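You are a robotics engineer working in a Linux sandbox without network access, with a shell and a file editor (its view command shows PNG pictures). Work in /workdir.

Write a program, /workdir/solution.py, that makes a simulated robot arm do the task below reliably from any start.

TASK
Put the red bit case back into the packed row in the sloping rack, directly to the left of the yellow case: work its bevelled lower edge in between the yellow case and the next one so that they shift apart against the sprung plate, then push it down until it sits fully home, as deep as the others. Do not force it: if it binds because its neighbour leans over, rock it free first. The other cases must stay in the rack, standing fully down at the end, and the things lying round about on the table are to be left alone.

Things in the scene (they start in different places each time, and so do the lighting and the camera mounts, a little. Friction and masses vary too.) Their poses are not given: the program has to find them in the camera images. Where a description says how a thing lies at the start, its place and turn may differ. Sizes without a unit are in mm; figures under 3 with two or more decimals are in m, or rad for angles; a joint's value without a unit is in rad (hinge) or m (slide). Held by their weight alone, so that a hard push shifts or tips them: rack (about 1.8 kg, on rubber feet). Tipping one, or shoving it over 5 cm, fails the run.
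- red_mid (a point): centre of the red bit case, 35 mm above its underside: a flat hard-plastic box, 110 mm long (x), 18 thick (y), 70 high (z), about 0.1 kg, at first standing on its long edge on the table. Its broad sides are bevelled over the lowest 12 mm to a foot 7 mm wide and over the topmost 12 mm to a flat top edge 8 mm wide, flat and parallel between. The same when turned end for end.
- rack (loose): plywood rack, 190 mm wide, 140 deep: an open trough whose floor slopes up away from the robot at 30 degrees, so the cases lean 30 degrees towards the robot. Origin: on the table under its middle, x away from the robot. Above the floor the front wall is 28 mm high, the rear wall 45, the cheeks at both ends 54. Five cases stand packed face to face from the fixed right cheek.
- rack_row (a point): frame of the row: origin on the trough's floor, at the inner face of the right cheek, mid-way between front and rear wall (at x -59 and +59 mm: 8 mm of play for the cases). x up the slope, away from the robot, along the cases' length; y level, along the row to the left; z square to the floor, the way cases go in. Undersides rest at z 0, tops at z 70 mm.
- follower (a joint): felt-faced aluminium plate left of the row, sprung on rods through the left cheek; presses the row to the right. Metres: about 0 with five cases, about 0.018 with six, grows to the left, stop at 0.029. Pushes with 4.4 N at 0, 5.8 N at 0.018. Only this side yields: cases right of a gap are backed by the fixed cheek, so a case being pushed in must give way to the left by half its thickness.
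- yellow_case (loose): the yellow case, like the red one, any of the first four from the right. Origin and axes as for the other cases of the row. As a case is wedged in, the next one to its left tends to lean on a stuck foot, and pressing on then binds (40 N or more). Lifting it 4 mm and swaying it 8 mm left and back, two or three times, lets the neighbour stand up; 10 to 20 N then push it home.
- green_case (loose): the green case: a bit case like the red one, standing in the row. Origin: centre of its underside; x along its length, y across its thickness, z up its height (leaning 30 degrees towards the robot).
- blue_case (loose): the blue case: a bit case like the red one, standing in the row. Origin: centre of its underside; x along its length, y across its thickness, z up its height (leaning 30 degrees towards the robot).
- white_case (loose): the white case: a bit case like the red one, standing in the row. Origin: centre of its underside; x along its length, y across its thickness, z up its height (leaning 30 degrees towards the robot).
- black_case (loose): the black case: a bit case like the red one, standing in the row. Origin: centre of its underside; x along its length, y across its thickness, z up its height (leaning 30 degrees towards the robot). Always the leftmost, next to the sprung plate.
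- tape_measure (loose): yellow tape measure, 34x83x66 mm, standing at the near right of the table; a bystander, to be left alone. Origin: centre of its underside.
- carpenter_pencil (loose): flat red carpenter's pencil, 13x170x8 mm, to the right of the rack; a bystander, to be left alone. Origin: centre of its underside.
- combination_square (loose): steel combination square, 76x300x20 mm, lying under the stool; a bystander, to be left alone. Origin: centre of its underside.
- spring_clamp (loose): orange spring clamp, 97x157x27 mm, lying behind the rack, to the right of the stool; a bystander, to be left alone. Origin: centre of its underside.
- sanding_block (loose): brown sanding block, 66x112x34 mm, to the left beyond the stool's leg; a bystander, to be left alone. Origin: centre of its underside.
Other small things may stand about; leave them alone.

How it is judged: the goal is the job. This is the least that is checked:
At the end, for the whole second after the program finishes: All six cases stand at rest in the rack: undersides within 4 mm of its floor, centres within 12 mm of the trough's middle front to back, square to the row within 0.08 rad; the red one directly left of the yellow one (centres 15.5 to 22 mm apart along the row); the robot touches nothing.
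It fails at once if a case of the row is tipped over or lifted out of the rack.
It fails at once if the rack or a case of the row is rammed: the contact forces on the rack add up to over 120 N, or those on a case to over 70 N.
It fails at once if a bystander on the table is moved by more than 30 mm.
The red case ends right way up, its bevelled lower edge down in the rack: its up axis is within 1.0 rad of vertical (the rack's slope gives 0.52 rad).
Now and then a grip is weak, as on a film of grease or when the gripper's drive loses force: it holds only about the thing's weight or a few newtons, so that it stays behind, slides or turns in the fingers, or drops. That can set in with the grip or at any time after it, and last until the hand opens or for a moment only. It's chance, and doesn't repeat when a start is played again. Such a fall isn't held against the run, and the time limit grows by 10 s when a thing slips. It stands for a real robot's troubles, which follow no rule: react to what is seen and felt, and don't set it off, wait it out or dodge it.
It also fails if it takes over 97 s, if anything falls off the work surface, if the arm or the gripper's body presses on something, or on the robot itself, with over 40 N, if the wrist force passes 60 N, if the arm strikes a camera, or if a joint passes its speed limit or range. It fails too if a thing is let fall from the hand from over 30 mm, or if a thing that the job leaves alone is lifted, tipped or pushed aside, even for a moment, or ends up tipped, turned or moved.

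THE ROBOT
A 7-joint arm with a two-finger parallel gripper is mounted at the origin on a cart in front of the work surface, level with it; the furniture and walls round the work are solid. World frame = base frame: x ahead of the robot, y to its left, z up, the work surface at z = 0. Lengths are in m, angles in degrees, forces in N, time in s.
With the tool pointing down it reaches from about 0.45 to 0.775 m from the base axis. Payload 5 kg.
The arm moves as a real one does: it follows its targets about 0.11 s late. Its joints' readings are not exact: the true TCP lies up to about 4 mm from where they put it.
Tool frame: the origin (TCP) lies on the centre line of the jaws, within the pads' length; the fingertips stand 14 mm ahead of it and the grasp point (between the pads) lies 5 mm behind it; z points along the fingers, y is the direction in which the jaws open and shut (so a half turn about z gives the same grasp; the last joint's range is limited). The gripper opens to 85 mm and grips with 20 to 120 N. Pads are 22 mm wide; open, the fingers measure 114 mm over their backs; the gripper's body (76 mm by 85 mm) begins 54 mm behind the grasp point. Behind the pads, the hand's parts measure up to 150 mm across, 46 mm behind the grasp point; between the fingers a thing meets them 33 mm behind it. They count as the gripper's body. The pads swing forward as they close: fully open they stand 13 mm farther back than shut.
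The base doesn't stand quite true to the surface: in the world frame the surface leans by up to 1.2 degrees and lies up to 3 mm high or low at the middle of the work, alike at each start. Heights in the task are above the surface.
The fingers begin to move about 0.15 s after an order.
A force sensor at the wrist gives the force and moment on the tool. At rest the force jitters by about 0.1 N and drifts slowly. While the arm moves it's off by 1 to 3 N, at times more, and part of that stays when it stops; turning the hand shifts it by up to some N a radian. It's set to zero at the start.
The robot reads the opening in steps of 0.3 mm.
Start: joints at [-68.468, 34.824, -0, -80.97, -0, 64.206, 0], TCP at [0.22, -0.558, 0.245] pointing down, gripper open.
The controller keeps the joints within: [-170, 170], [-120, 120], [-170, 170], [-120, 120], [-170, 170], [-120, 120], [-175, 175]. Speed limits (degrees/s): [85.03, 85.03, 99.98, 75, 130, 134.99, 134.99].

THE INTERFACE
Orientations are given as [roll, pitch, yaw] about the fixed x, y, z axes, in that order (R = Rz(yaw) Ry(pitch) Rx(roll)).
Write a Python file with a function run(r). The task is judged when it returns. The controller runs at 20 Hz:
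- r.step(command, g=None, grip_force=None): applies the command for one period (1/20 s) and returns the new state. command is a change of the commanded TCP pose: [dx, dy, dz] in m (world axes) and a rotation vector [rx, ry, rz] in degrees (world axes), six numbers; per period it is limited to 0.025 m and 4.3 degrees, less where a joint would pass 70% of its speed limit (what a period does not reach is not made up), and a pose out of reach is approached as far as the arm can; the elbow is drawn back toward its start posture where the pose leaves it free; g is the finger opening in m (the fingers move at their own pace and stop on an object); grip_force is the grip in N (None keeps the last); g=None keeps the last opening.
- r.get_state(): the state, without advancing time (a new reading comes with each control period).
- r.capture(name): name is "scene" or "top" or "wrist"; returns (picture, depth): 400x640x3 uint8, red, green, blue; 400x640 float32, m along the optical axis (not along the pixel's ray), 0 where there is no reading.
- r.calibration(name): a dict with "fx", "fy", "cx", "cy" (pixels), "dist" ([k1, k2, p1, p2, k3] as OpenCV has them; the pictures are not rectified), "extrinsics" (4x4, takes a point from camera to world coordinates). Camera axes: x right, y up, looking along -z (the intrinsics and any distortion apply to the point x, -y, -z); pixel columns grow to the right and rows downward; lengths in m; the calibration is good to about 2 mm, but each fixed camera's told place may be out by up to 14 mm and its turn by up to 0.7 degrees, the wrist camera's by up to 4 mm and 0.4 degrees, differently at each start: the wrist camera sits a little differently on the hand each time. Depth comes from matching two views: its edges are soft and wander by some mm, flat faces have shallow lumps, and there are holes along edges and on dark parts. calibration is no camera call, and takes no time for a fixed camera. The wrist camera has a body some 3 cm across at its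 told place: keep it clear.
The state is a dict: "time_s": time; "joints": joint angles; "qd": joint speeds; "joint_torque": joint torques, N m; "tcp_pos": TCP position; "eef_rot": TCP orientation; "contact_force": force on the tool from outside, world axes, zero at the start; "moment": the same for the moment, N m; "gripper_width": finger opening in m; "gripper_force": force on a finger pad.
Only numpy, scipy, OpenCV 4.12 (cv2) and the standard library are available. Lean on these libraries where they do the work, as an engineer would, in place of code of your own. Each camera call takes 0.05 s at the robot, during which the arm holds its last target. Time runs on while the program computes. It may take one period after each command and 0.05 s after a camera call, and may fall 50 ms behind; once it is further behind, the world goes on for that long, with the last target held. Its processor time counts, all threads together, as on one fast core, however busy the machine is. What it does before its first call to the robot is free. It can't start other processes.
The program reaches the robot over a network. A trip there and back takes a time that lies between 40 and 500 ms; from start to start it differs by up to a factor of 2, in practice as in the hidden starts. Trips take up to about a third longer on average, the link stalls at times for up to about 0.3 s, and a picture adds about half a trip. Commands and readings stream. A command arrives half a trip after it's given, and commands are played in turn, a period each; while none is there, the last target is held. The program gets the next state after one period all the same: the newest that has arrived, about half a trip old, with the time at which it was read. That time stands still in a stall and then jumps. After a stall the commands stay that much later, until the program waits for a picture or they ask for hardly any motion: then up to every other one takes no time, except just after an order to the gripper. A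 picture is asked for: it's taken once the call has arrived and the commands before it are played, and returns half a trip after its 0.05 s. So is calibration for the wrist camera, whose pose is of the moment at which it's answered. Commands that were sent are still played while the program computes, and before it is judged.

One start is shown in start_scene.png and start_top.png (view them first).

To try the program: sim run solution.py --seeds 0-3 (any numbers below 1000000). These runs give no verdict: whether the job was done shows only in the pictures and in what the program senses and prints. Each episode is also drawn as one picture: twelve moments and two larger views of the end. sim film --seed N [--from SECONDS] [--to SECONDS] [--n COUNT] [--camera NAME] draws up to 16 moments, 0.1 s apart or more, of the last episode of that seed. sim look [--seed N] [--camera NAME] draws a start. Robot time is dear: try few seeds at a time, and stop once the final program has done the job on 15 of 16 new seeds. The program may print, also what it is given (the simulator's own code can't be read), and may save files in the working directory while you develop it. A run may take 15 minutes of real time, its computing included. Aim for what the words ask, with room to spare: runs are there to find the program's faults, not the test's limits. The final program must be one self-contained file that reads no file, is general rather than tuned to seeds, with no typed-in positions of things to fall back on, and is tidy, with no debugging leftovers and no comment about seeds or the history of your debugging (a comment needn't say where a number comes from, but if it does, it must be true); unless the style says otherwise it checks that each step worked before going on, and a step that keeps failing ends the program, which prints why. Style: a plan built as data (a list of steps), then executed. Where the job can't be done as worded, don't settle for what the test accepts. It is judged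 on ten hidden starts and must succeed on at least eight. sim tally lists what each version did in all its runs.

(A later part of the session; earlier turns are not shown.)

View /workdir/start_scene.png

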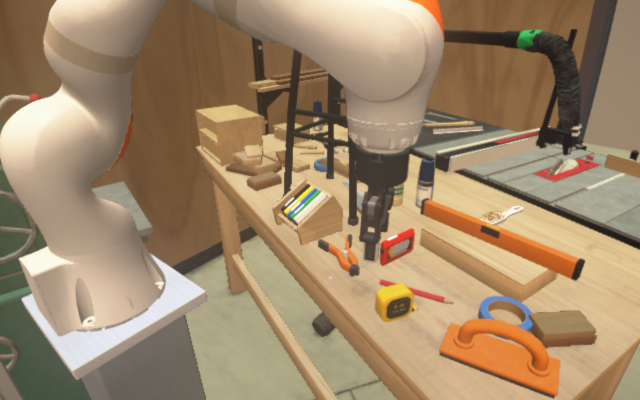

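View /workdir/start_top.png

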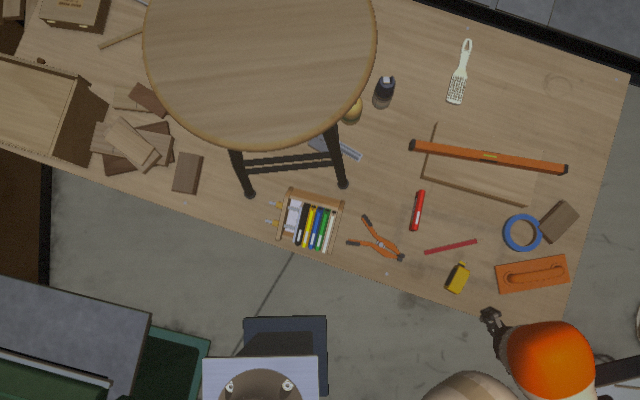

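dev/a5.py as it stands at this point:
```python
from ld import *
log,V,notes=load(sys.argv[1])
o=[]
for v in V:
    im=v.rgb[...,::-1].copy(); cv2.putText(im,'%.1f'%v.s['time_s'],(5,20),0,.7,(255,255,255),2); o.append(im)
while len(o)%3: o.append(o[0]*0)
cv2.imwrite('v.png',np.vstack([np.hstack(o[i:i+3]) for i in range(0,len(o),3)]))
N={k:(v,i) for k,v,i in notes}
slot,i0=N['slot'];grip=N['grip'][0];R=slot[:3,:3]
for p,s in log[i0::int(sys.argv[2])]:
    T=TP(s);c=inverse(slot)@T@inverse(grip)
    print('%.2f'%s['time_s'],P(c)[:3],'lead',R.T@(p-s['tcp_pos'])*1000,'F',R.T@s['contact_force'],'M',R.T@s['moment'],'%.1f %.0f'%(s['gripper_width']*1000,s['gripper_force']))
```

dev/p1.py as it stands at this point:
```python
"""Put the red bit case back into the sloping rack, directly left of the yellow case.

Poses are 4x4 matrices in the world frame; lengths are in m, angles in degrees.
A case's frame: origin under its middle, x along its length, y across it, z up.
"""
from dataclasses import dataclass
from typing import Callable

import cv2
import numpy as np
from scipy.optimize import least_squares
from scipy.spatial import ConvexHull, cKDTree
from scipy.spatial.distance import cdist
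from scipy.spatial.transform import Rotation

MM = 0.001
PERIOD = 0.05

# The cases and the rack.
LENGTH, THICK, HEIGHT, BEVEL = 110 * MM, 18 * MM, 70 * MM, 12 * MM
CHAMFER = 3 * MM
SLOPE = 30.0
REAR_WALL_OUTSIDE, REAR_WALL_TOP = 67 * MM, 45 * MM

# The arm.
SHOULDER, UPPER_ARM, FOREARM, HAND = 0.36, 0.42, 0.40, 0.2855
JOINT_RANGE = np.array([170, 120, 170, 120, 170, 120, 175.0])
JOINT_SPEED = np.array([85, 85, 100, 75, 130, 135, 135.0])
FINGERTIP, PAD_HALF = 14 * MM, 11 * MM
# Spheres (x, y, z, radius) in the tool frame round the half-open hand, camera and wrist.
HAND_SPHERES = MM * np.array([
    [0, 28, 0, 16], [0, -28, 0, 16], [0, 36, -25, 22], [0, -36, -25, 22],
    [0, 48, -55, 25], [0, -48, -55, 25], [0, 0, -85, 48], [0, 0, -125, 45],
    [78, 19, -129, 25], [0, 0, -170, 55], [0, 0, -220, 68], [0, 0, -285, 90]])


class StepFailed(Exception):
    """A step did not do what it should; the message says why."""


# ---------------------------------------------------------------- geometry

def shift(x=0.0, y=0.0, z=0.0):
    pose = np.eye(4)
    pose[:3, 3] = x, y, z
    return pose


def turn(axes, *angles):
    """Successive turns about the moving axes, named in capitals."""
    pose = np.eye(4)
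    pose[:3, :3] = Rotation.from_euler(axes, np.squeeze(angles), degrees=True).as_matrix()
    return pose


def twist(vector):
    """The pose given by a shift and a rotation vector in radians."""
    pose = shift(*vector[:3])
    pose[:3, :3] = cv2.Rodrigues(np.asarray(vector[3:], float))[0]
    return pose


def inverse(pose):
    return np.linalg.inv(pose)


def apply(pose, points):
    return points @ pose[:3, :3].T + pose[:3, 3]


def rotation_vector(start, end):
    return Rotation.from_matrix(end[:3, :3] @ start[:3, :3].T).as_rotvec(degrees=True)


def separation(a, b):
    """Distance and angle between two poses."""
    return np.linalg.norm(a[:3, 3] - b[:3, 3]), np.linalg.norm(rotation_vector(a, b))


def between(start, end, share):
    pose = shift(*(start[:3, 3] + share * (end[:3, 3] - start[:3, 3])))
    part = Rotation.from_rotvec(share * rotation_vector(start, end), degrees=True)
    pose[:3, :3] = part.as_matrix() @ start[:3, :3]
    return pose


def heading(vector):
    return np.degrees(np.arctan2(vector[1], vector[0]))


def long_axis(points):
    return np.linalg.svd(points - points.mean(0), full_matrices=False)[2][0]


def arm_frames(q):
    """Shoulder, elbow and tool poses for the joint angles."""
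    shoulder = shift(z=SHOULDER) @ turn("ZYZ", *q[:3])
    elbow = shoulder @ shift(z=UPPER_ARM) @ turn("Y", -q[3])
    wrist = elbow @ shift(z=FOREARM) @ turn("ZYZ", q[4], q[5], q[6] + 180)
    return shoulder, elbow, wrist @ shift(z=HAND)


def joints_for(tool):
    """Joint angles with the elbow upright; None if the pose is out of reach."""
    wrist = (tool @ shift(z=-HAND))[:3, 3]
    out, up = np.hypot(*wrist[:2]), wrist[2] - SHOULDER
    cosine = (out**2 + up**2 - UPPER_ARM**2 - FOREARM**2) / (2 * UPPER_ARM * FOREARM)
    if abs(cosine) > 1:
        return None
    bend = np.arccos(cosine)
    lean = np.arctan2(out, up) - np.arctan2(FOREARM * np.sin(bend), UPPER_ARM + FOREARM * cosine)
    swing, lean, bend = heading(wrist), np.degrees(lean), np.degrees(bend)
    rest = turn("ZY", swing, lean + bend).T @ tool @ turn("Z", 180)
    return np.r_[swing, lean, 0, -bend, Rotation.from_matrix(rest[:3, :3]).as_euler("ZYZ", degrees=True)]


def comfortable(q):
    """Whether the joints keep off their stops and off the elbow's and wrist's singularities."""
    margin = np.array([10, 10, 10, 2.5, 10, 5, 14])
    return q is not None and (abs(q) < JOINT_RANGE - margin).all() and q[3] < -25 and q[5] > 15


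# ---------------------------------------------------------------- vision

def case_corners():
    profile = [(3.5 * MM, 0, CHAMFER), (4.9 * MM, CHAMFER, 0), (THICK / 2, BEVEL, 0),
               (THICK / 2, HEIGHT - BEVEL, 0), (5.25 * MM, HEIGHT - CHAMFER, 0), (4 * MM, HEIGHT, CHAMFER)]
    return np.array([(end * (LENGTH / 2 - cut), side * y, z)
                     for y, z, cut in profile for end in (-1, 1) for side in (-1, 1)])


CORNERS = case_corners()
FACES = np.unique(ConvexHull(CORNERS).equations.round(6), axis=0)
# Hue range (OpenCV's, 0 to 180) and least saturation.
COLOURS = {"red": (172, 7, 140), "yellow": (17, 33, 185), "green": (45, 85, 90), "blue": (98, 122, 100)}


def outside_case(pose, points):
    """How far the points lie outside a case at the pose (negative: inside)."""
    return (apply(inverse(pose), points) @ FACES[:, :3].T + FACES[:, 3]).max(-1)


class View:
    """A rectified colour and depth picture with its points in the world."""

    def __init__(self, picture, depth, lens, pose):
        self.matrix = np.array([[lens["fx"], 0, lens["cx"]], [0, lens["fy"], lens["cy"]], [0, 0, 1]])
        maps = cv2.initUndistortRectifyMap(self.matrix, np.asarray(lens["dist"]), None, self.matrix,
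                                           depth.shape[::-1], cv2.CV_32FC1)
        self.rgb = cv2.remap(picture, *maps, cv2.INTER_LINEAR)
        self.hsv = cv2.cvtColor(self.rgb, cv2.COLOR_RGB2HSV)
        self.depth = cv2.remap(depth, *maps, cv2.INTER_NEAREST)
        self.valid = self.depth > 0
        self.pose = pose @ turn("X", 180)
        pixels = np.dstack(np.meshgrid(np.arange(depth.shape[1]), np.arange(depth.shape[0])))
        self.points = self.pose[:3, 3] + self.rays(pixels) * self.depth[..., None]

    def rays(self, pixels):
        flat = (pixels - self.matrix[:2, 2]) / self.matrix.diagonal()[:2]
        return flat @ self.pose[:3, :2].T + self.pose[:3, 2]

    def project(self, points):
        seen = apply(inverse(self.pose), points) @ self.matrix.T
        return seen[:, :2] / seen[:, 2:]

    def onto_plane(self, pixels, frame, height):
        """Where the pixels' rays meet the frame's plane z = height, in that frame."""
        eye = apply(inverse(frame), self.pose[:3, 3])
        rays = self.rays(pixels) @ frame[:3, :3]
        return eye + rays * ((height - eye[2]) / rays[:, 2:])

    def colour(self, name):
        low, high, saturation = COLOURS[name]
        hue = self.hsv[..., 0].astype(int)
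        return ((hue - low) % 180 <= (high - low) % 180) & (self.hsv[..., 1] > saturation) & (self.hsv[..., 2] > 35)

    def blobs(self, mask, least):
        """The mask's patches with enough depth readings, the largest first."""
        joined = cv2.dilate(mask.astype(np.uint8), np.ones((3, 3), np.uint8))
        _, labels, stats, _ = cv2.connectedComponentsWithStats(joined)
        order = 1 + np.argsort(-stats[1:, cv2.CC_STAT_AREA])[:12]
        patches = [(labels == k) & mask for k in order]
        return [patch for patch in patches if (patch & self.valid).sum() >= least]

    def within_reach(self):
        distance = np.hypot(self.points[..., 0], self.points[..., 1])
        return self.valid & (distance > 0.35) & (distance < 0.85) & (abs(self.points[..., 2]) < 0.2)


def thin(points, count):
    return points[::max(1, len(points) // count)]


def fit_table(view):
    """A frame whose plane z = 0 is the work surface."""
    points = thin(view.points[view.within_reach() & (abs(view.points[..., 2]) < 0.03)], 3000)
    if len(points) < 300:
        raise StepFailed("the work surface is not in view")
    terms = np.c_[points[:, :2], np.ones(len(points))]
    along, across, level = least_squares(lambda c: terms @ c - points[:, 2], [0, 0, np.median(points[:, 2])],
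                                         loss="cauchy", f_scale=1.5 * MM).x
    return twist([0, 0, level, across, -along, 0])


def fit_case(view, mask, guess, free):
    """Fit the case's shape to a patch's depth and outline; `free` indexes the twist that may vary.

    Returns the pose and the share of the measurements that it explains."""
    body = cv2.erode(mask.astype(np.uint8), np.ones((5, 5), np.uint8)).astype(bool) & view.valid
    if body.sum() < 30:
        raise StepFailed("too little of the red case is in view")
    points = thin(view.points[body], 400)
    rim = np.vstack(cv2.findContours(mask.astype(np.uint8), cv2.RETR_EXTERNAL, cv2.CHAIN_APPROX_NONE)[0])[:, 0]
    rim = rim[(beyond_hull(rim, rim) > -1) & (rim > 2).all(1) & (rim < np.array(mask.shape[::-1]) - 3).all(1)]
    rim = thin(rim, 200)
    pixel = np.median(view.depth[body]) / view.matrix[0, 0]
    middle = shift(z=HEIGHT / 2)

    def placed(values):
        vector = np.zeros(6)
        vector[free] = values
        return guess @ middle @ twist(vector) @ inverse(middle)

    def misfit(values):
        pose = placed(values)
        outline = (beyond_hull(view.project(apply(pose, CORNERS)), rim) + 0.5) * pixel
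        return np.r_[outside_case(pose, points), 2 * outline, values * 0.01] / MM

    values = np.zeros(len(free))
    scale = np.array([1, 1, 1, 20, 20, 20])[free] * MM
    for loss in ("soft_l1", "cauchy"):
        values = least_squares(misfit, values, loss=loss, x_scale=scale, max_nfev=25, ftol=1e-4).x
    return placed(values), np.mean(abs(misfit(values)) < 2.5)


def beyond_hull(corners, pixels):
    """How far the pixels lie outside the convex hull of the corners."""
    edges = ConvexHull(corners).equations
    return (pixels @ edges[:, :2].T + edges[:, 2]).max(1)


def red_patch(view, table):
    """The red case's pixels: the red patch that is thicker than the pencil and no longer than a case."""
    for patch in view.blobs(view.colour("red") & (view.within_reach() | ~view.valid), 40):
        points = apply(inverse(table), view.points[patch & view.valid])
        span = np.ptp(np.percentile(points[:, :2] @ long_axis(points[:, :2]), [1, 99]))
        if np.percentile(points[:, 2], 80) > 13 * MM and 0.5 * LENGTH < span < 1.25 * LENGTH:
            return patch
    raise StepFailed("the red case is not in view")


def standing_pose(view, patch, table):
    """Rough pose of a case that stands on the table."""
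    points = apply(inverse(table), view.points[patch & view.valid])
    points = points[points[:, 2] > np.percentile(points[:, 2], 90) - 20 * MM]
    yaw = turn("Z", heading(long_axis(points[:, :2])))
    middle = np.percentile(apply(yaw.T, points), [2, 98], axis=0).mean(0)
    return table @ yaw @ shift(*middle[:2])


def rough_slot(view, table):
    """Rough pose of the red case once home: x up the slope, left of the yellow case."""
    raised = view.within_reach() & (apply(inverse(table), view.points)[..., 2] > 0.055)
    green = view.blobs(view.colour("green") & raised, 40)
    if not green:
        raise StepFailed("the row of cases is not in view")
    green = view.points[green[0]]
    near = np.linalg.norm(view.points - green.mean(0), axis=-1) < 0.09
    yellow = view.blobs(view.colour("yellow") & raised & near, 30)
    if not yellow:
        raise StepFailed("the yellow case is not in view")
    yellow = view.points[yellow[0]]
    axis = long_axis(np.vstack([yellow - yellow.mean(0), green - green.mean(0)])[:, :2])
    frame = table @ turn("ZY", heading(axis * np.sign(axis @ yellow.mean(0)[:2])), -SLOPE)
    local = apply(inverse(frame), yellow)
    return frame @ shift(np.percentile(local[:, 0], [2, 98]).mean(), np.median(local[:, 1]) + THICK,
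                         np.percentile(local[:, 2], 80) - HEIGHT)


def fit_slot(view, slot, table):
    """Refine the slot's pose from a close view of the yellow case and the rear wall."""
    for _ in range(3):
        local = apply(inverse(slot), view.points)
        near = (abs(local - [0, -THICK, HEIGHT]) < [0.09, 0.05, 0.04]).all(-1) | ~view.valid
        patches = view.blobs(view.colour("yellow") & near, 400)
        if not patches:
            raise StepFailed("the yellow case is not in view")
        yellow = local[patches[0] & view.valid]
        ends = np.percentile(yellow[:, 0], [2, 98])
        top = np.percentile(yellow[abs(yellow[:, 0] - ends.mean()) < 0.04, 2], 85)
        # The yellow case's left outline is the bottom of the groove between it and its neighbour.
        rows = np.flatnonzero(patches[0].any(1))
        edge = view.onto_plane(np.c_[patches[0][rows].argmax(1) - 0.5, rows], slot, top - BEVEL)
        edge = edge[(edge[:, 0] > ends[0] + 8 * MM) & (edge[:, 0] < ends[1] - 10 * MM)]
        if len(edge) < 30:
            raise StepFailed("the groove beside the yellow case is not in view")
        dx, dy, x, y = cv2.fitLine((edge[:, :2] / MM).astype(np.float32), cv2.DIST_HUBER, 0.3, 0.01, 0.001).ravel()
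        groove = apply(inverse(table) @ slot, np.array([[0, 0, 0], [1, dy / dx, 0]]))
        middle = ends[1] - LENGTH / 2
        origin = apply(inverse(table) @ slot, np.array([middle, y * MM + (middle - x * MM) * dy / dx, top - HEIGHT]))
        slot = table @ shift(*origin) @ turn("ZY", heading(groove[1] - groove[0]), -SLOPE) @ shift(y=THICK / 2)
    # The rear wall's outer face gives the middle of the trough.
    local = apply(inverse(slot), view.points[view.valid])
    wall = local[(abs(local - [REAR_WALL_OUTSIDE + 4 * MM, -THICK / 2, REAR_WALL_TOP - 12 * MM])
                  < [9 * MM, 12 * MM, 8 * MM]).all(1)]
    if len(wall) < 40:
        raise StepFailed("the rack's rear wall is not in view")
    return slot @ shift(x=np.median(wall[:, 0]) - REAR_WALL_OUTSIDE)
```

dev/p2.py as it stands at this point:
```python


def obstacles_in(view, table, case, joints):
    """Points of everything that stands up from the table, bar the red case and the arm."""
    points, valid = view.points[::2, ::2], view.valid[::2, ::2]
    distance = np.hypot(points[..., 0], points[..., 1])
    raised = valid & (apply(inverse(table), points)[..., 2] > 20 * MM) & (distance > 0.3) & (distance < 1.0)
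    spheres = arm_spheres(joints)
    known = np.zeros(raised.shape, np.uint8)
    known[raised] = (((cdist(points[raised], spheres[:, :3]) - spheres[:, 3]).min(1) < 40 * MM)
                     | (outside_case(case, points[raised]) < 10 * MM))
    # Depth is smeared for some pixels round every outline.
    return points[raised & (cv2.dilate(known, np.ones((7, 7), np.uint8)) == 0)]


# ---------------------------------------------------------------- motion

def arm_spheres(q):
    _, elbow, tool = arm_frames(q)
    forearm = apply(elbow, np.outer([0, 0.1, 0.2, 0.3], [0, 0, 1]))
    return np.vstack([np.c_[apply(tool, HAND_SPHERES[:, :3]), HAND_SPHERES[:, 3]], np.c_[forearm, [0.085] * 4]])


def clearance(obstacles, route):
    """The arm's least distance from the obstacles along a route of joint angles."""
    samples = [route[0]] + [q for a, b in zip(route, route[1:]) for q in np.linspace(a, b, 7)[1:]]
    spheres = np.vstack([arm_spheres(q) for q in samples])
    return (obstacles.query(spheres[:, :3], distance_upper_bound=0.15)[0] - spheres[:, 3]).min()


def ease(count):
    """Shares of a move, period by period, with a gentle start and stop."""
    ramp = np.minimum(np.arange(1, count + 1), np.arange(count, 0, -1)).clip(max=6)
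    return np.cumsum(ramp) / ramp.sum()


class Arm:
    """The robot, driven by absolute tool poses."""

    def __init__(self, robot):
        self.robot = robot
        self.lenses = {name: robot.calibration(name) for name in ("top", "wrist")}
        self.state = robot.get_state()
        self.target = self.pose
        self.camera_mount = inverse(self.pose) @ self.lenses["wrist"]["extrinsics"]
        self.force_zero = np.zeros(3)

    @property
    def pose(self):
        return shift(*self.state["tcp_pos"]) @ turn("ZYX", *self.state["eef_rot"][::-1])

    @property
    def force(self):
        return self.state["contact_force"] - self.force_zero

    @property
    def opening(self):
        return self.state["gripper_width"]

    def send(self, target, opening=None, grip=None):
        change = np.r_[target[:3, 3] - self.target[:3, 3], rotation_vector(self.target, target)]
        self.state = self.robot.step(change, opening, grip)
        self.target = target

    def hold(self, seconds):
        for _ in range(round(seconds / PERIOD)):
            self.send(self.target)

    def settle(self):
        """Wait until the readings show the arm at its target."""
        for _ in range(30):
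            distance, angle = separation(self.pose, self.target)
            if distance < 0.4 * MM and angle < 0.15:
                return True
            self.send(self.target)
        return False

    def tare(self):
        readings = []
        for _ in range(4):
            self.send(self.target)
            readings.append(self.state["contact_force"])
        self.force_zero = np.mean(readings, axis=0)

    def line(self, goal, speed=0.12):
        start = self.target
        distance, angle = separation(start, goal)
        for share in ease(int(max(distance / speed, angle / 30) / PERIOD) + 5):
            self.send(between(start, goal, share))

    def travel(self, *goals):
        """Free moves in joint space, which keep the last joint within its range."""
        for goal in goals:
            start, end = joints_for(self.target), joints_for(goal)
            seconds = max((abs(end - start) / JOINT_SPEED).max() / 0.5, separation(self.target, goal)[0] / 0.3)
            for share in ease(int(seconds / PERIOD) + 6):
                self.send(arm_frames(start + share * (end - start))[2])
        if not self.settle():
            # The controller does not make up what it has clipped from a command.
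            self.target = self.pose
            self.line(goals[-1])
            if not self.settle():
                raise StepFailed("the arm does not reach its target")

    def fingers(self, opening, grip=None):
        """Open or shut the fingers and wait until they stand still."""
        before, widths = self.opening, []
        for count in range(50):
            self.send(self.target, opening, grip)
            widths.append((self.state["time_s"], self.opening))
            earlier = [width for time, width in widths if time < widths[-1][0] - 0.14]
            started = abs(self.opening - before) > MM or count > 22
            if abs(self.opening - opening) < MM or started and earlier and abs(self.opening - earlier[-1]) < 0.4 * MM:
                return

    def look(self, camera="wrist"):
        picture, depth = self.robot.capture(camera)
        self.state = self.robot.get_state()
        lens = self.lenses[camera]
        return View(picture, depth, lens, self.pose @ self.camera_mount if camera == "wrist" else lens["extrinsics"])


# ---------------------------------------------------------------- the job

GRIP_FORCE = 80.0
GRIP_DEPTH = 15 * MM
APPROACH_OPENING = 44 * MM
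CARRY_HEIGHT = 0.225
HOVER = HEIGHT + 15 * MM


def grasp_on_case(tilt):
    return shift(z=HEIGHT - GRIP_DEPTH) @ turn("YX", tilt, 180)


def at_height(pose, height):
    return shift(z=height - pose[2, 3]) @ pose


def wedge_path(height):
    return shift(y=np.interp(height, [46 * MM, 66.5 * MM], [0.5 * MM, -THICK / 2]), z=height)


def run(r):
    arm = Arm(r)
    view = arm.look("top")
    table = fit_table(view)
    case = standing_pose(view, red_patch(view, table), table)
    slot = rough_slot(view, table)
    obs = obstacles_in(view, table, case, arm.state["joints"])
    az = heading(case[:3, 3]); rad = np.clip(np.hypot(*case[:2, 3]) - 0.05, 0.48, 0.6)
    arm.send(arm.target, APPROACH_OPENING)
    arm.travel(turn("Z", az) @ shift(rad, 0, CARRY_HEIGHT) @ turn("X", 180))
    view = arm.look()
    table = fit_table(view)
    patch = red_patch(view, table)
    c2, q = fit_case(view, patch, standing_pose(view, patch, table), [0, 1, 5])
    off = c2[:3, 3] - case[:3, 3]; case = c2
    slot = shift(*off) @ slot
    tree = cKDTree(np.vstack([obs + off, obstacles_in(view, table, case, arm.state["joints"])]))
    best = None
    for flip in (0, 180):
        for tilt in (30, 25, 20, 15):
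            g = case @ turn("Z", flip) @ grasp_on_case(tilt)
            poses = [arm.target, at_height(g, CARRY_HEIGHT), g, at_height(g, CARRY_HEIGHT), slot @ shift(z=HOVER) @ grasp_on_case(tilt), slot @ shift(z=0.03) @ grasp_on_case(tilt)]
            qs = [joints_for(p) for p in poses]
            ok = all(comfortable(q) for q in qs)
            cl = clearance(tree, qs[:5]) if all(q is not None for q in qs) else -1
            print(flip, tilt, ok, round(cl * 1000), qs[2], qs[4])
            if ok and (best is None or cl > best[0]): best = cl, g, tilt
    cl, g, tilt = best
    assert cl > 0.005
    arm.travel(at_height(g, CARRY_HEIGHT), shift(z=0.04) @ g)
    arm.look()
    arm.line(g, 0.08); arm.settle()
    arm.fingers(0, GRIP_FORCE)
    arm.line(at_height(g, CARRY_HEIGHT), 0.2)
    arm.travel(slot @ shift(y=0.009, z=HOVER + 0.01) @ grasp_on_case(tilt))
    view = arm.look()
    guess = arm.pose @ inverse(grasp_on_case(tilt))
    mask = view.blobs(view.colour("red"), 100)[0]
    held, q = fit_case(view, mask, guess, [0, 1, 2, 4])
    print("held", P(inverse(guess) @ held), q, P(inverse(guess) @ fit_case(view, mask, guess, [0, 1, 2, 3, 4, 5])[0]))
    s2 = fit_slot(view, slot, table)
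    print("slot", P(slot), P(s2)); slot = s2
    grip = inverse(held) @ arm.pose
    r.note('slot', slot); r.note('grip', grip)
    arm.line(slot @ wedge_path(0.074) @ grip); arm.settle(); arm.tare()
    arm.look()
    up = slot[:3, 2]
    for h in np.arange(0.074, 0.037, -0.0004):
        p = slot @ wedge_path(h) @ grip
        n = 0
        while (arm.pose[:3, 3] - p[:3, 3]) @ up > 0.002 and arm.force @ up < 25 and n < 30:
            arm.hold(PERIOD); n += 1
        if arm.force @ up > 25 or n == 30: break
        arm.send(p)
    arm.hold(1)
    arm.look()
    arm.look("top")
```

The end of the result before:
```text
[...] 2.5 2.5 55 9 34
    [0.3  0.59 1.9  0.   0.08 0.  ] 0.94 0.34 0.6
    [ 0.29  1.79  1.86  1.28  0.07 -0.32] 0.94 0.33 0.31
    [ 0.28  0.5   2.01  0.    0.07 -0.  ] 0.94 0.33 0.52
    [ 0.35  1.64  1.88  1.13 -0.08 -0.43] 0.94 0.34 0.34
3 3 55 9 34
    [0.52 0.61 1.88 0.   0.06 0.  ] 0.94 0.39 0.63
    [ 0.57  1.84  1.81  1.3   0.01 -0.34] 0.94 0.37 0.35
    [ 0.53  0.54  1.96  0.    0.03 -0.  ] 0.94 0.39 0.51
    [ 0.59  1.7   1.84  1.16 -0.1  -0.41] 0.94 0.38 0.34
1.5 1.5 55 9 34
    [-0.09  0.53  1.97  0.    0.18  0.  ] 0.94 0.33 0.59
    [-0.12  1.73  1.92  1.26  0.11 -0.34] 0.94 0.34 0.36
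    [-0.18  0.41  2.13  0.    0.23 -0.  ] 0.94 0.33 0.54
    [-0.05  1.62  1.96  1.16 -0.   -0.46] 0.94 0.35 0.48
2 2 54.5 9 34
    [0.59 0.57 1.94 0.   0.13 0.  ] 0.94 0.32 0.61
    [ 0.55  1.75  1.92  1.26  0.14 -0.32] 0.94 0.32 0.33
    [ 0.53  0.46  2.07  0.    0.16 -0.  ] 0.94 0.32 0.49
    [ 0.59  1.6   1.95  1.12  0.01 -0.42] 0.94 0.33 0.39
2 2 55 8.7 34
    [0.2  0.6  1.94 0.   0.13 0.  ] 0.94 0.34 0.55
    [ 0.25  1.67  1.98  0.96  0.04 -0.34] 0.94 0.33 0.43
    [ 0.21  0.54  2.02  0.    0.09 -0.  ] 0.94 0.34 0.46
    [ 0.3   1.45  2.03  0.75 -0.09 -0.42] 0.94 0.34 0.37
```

```bash
cd /workdir; python3 - <<'E'
s=open('dev/p1.py').read()
a=s.index('def case_corners'); b=s.index('CORNERS = case')
s=s[:a]+'''def case_corners():
    """The corners of a case: bevelled above and below, the edges round its ends chamfered."""
    outline = []
    for z in (0, CHAMFER, BEVEL, HEIGHT - BEVEL, HEIGHT - CHAMFER, HEIGHT):
        half = np.interp(z, [0, BEVEL, HEIGHT - BEVEL, HEIGHT], [3.5 * MM, THICK / 2, THICK / 2, 4 * MM])
        outline.append((LENGTH / 2 - CHAMFER, half, z))
        if 0 < z < HEIGHT:
            outline.append((LENGTH / 2, half - CHAMFER, z))
    return np.vstack([np.array(outline) * [end, side, 1] for end in (-1, 1) for side in (-1, 1)])


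'''+s[b:]
s=s.replace("CHAMFER = 3 * MM","CHAMFER = 2.2 * MM").replace("round(6)","round(5)")
open('dev/p1.py','w').write(s)
s=open('dev/p2.py').read()
s=s.replace("held, q = fit_case(view, mask, guess, [0, 1, 2, 4])","held, q = fit_case(view, mask, guess, [0, 1, 2, 3, 4, 5])")
a=s.index('    up = slot[:3, 2]')
s=s[:a]+'''    up = slot[:3, 2]
    def press(path, leash, limit):
        for p in path:
            n = 0
            while (arm.pose[:3, 3] - p[:3, 3]) @ up > leash and arm.force @ up < limit and n < 30:
                arm.hold(PERIOD); n += 1
            if arm.force @ up > limit or n == 30: return
            arm.send(p)
    press([slot @ wedge_path(h) @ grip for h in np.arange(0.074, 0.037, -0.0004)], 0.002, 25)
    arm.hold(.3)
    arm.look()
    for k in range(3):
        p = arm.target
        q = shift(*up * 0.004) @ p
        arm.line(q, 0.03); arm.line(shift(*slot[:3, 1] * 0.008) @ q, 0.03); arm.line(q, 0.03)
        press([between(q, p, t) for t in np.linspace(0, 1, 10)], 0.002, 25)
        arm.hold(.3); arm.look()
    arm.fingers(0.03); arm.hold(0.3); arm.look()
    top = slot @ shift(z=0.037 + HEIGHT + 0.03) @ turn("YX", 25, 180)
    arm.line(top); arm.fingers(0); arm.look(); arm.tare()
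    press([shift(*up * -d) @ top for d in np.arange(0.008, 0.055, 0.0003)], 0.001, 25)
    arm.hold(.5); arm.look()
    arm.line(top); arm.look()
'''
open('dev/p2.py','w').write(s)
E
cat dev/p1.py dev/p2.py dev/rec.py > dev/t.py; sim run dev/t.py --seeds 2 | grep -v -e False -e True; cd dev; python3 a5.py 837371 5
```

View /workdir/dev/v.png

```text
seed 2: ran (33.62 s, 0.27 s of it while the program computed)
  peaks (forces smoothed over 0.04 s; joint_speed as a share of its limit): {'wrist_N': 19.66, 'joint_speed': 0.5}
  printed:
    held [ 0.1   1.77  1.84  1.19 -0.06 -0.33] 0.9436241610738255 [ 0.1   1.77  1.84  1.19 -0.06 -0.33]
    slot [ 489.92 -254.63   45.4    -0.37  -30.92  -27.77] [ 487.82 -254.78   47.45   -1.1   -30.92  -26.47]
    rec 837371
seed 2 drawn, picture: /workdir/pics/film_5_2.png
1 run
10.08 [ 0.8  11.83 94.18] lead [ 0.02 -0.75 -0.83] F [-0.61  0.3  -0.89] M [-0.    0.03  0.  ] 16.4 79
10.34 [ 0.8  10.19 92.57] lead [ -0.51 -13.34 -13.74] F [-0.54  0.92 -0.18] M [ 0.04  0.05 -0.03] 16.4 79
10.59 [ 0.21 -4.18 78.66] lead [-0.16 -4.47 -4.68] F [-0.81 -0.15 -1.7 ] M [-0.    0.01 -0.  ] 16.4 79
10.83 [-0.12 -8.89 74.03] lead [ 0.14 -0.03 -0.05] F [-0.69  0.29 -1.06] M [ 0.03  0.03 -0.03] 16.4 79
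11.34 [-0.02 -8.93 73.98] lead [ 0.04  0.01 -0.41] F [-0.76  0.41 -1.11] M [ 0.03  0.03 -0.03] 16.4 79
11.57 [-0.07 -8.98 73.62] lead [ 0.09  0.06 -1.65] F [-0.59  0.36 -1.14] M [ 0.04  0.03 -0.03] 16.4 79
11.83 [-0.09 -8.98 72.03] lead [ 0.11  0.05 -1.65] F [-0.55  0.34 -1.01] M [ 0.04  0.04 -0.03] 16.4 79
12.08 [-0.05 -8.95 70.55] lead [ 0.07  0.03 -1.77] F [-0.66  0.5  -1.07] M [ 0.04  0.03 -0.02] 16.4 79
12.34 [-0.07 -8.96 68.91] lead [ 0.09  0.04 -1.33] F [-0.6   0.64 -0.76] M [ 0.1   0.06 -0.06] 16.4 79
12.59 [-0.06 -8.81 67.55] lead [ 0.08  0.13 -1.58] F [-0.52  2.96  1.91] M [ 0.66  0.39 -0.42] 16.4 79
12.84 [-0.22 -8.49 66.21] lead [ 0.21  0.36 -1.44] F [-0.18  4.01 14.63] M [ 0.73  1.47 -0.74] 16.4 81
13.09 [-0.23 -7.9  64.95] lead [ 0.21  0.34 -1.38] F [-0.28  3.34 15.  ] M [ 0.63  1.52 -0.69] 16.4 81
13.34 [-0.26 -7.37 63.75] lead [ 0.24  0.36 -1.38] F [-0.47  2.67 15.62] M [ 0.52  1.6  -0.63] 16.4 81
13.59 [-0.27 -6.9  62.57] lead [ 0.24  0.43 -1.4 ] F [-0.51  2.12 16.03] M [ 0.45  1.64 -0.6 ] 16.4 81
13.84 [-0.3  -6.3  61.38] lead [ 0.27  0.4  -1.41] F [-0.35  2.08 16.94] M [ 0.36  1.75 -0.58] 16.4 81
14.07 [-0.33 -5.88 60.27] lead [ 0.3   0.52 -1.5 ] F [-0.17  2.06 17.4 ] M [ 0.32  1.79 -0.57] 16.4 81
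14.34 [-0.36 -5.28 59.  ] lead [ 0.32  0.48 -1.43] F [-0.49  2.05 18.61] M [ 0.24  1.94 -0.55] 16.4 81
14.59 [-0.27 -4.71 57.73] lead [ 0.25  0.65 -1.75] F [-0.81  2.49 13.92] M [ 0.32  1.54 -0.58] 16.4 81
14.84 [-0.36 -4.02 56.43] lead [ 0.33  0.52 -1.66] F [-0.74  1.74 16.18] M [ 0.17  1.72 -0.57] 16.4 81
15.07 [-0.34 -3.55 55.28] lead [ 0.31  0.6  -1.71] F [-0.8   1.32 15.4 ] M [ 0.08  1.64 -0.51] 16.4 81
15.34 [-0.33 -3.05 54.  ] lead [ 0.3   0.65 -1.63] F [-0.71  0.92 15.34] M [ 0.    1.61 -0.45] 16.4 81
15.59 [-0.34 -2.51 52.79] lead [ 0.31  0.67 -1.62] F [-0.61  0.45 14.76] M [-0.07  1.54 -0.42] 16.4 81
15.84 [-0.32 -1.88 51.44] lead [ 0.3   0.6  -1.47] F [-0.72 -0.05 14.06] M [-0.18  1.49 -0.35] 16.4 81
16.08 [-0.32 -1.37 50.18] lead [ 0.29  0.63 -1.4 ] F [-0.71 -0.41 13.82] M [-0.23  1.44 -0.31] 16.4 81
16.33 [-0.34 -0.86 48.97] lead [ 0.32  0.86 -1.8 ] F [-0.57 -0.9  13.2 ] M [-0.31  1.39 -0.25] 16.4 81
16.59 [-0.3  -0.24 47.51] lead [ 0.28  0.8  -1.54] F [-0.49 -1.5  12.34] M [-0.41  1.32 -0.2 ] 16.4 81
16.79 [-0.24  0.34 46.33] lead [ 0.23  0.22 -1.96] F [-0.75 -1.95 10.08] M [-0.48  1.13 -0.15] 16.4 80
17.09 [-0.27  0.47 45.41] lead [ 0.25  0.1  -1.84] F [-0.21  0.4  14.66] M [-0.04  1.48 -0.4 ] 16.4 81
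17.32 [-0.21  0.54 44.03] lead [ 0.2   0.03 -1.66] F [-0.78  1.16  8.84] M [ 0.16  0.99 -0.53] 16.4 80
17.59 [-0.26  0.57 42.65] lead [ 0.24  0.   -1.47] F [-0.46  1.21  9.51] M [ 0.19  1.05 -0.57] 16.4 80
17.84 [-0.18  0.56 41.22] lead [ 0.17  0.01 -1.25] F [-0.62  1.3  10.35] M [ 0.19  1.1  -0.59] 16.4 80
18.09 [-0.27  0.64 40.01] lead [ 0.25 -0.06 -1.64] F [-0.52  1.22 10.77] M [ 0.19  1.18 -0.6 ] 16.4 80
18.34 [-0.27  0.6  38.68] lead [ 0.25 -0.03 -1.51] F [-0.39  1.33 11.49] M [ 0.19  1.23 -0.61] 16.4 80
18.59 [-0.23  0.6  37.45] lead [ 0.22 -0.02 -0.28] F [-0.55  1.28 11.97] M [ 0.19  1.27 -0.61] 16.4 81
18.97 [-0.26  0.55 37.43] lead [0.24 0.02 2.99] F [-0.48  1.1  12.68] M [ 0.12  1.33 -0.56] 16.4 81
19.35 [-0.21  0.54 38.77] lead [0.22 1.64 2.41] F [-2.4   1.28 -2.55] M [ 0.26  0.2  -0.5 ] 16.4 79
19.60 [-0.17  0.85 41.14] lead [0.18 6.92 0.04] F [-1.85 -2.24 -1.99] M [-0.5   0.18 -0.05] 16.4 79
19.83 [-0.13  4.65 41.2 ] lead [ 0.14  2.28 -0.02] F [-1.69 -7.33 -0.36] M [-1.6   0.23  0.49] 16.4 79
20.09 [-0.14  7.58 41.2 ] lead [ 0.15 -6.25 -0.03] F [-1.41 -5.71 -0.9 ] M [-1.33  0.16  0.38] 16.4 79
20.35 [-0.18  3.06 41.24] lead [ 0.18 -2.51 -0.95] F [-1.08 -4.62  2.08] M [-0.98  0.38  0.28] 16.4 79
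20.58 [-0.13  0.57 40.97] lead [ 0.14 -0.   -1.58] F [-0.67  1.21  6.39] M [ 0.19  0.73 -0.44] 16.4 80
20.84 [-0.17  0.68 39.49] lead [ 0.17 -0.1  -1.87] F [-0.55  2.65  7.73] M [ 0.52  0.86 -0.62] 16.4 80
21.10 [-0.23  0.76 37.99] lead [ 0.22 -0.18 -0.82] F [-0.46  3.95  8.31] M [ 0.72  0.9  -0.73] 16.4 80
21.63 [-0.17  0.8  37.38] lead [ 0.16 -0.21  0.04] F [-0.54  3.9   9.25] M [ 0.75  1.   -0.74] 16.4 80
21.88 [-0.17  0.73 37.72] lead [ 0.18 -0.15  3.2 ] F [-1.91  3.48 -3.8 ] M [ 0.79  0.01 -0.74] 16.4 79
22.12 [-0.2   0.8  40.77] lead [0.21 2.46 0.4 ] F [-2.12  4.49 -3.  ] M [ 0.97  0.1  -0.82] 16.4 79
22.37 [-0.09  2.78 41.17] lead [ 0.11  5.5  -0.  ] F [-0.77 -5.86 -2.06] M [-1.29  0.05  0.39] 16.4 79
22.62 [-0.15  7.67 41.19] lead [ 0.16 -1.79 -0.02] F [-0.93 -6.95 -0.74] M [-1.56  0.12  0.46] 16.4 79
22.88 [-0.07  5.14 41.22] lead [ 0.09 -4.32 -0.05] F [-0.99 -4.24  1.29] M [-0.95  0.22  0.25] 16.4 79
23.12 [-0.1   0.86 41.25] lead [ 0.11 -0.3  -1.41] F [-0.81  2.11  3.37] M [ 0.46  0.4  -0.57] 16.4 80
23.38 [-0.19  0.88 39.98] lead [ 0.18 -0.28 -1.48] F [-0.07  5.81 10.54] M [ 1.1   1.05 -0.94] 16.4 81
23.62 [-0.2   1.   38.84] lead [ 0.19 -0.39 -1.67] F [ 0.    7.38 12.37] M [ 1.47  1.25 -1.14] 16.4 81
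23.87 [-0.24  1.14 37.66] lead [ 0.23 -0.53 -0.49] F [ 0.02  9.11 13.72] M [ 1.84  1.41 -1.34] 16.4 81
24.39 [-0.24  1.14 37.45] lead [ 0.22 -0.53  2.22] F [-0.15  9.19 14.19] M [ 1.87  1.45 -1.35] 16.4 81
24.64 [-0.13  0.96 39.36] lead [0.15 0.45 1.82] F [-1.78  6.7  -3.79] M [ 1.48  0.03 -0.97] 16.4 79
24.90 [-0.04  1.36 41.14] lead [0.06 5.61 0.04] F [-0.89 -3.91 -2.13] M [-0.9  -0.04  0.21] 16.4 79
25.06 [-0.07  4.19 41.15] lead [0.09 3.55 0.02] F [-0.96 -5.64 -1.79] M [-1.25 -0.05  0.4 ] 16.4 79
25.40 [-0.03  7.54 41.19] lead [ 0.05 -5.4  -0.01] F [-0.75 -4.56 -1.4 ] M [-1.1  -0.02  0.31] 16.4 79
25.64 [-0.04  3.08 41.22] lead [ 0.06 -2.53 -0.5 ] F [-0.55 -4.26  2.72] M [-0.98  0.28  0.29] 16.4 80
25.89 [-0.11  0.76 40.89] lead [ 0.11 -0.17 -1.49] F [0.25 3.8  9.73] M [ 0.72  0.91 -0.67] 16.4 81
26.12 [-0.18  0.91 39.59] lead [ 0.17 -0.31 -1.53] F [-0.08  5.6  11.91] M [ 1.12  1.18 -0.89] 16.4 81
26.37 [-0.22  1.03 38.32] lead [ 0.21 -0.42 -1.14] F [-0.34  7.65 13.47] M [ 1.55  1.39 -1.12] 16.4 81
26.90 [-0.26  1.16 37.47] lead [ 0.24 -0.55 -0.3 ] F [-0.19  9.1  15.03] M [ 1.87  1.52 -1.28] 16.4 82
27.16 [-0.01  0.73 37.25] lead [ 0.04 -0.14 -0.07] F [ 0.15  0.05 -0.  ] M [ 0.02 -0.   -0.01] 25.8 0
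27.40 [ 0.02  0.52 37.19] lead [ 0.01  0.06 -0.02] F [-0.09  0.23  0.09] M [ 0.04  0.02 -0.02] 30.1 0
27.92 [ 0.03  0.53 37.19] lead [0.01 0.07 6.64] F [-0.16  0.24  0.11] M [ 0.03  0.01 -0.03] 30.1 0
28.16 [ 0.78  0.77 44.84] lead [ 0.05  0.12 27.86] F [-0.29 -0.37 -1.52] M [ 0.03 -0.   -0.02] 30.1 0
28.36 [ 3.13  1.37 67.18] lead [-0.05  0.09 16.71] F [0.39 0.03 1.45] M [ 0.02  0.09 -0.01] 30.1 0
28.66 [ 4.77  1.8  83.69] lead [-0.05  0.03  0.33] F [0.03 0.3  0.14] M [ 0.01  0.12 -0.01] 30.1 0
28.91 [ 4.74  1.77 84.04] lead [ 0.02  0.07 -0.02] F [-0.02  0.4   0.14] M [ 0.01  0.12 -0.  ] 1.7 0
29.48 [ 4.74  1.82 84.03] lead [ 0.02  0.03 -0.01] F [0.01 0.27 0.16] M [ 0.01  0.11 -0.01] 0.0 0
29.73 [ 4.73  1.8  84.06] lead [ 0.03  0.04 -0.03] F [-0.05  0.34  0.12] M [ 0.01  0.11 -0.  ] 0.0 0
29.98 [ 4.69  1.81 84.02] lead [0.07 0.04 0.  ] F [ 0.03  0.37 -0.03] M [ 0.01  0.11 -0.01] 0.0 0
30.23 [ 4.76  1.81 84.05] lead [-0.    0.03 -0.03] F [0.04 0.44 0.22] M [ 0.01  0.11 -0.01] 0.0 0
30.48 [ 4.73  1.8  84.03] lead [ 0.02  0.04 -0.01] F [0.05 0.29 0.13] M [ 0.02  0.12 -0.01] 0.0 0
30.63 [ 4.74  1.8  84.05] lead [ 0.02  0.05 -0.02] F [-0.15  0.31  0.15] M [ 0.01  0.11 -0.01] 0.0 0
30.98 [ 4.75  1.79 84.05] lead [ 0.01  0.05 -0.02] F [-0.04  0.38  0.11] M [ 0.02  0.12 -0.01] 0.0 0
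31.22 [ 4.72  1.8  84.03] lead [ 0.04  0.04 -0.01] F [-0.1   0.33  0.12] M [ 0.01  0.11 -0.  ] 0.0 0
31.48 [ 4.73  1.82 84.03] lead [ 0.02  0.02 -0.  ] F [-0.04  0.33 -0.01] M [ 0.01  0.12 -0.01] 0.0 0
31.99 [ 4.72  1.83 84.06] lead [ 0.03  0.02 -0.04] F [0.02 0.33 0.  ] M [ 0.02  0.11 -0.01] 0.0 0
```

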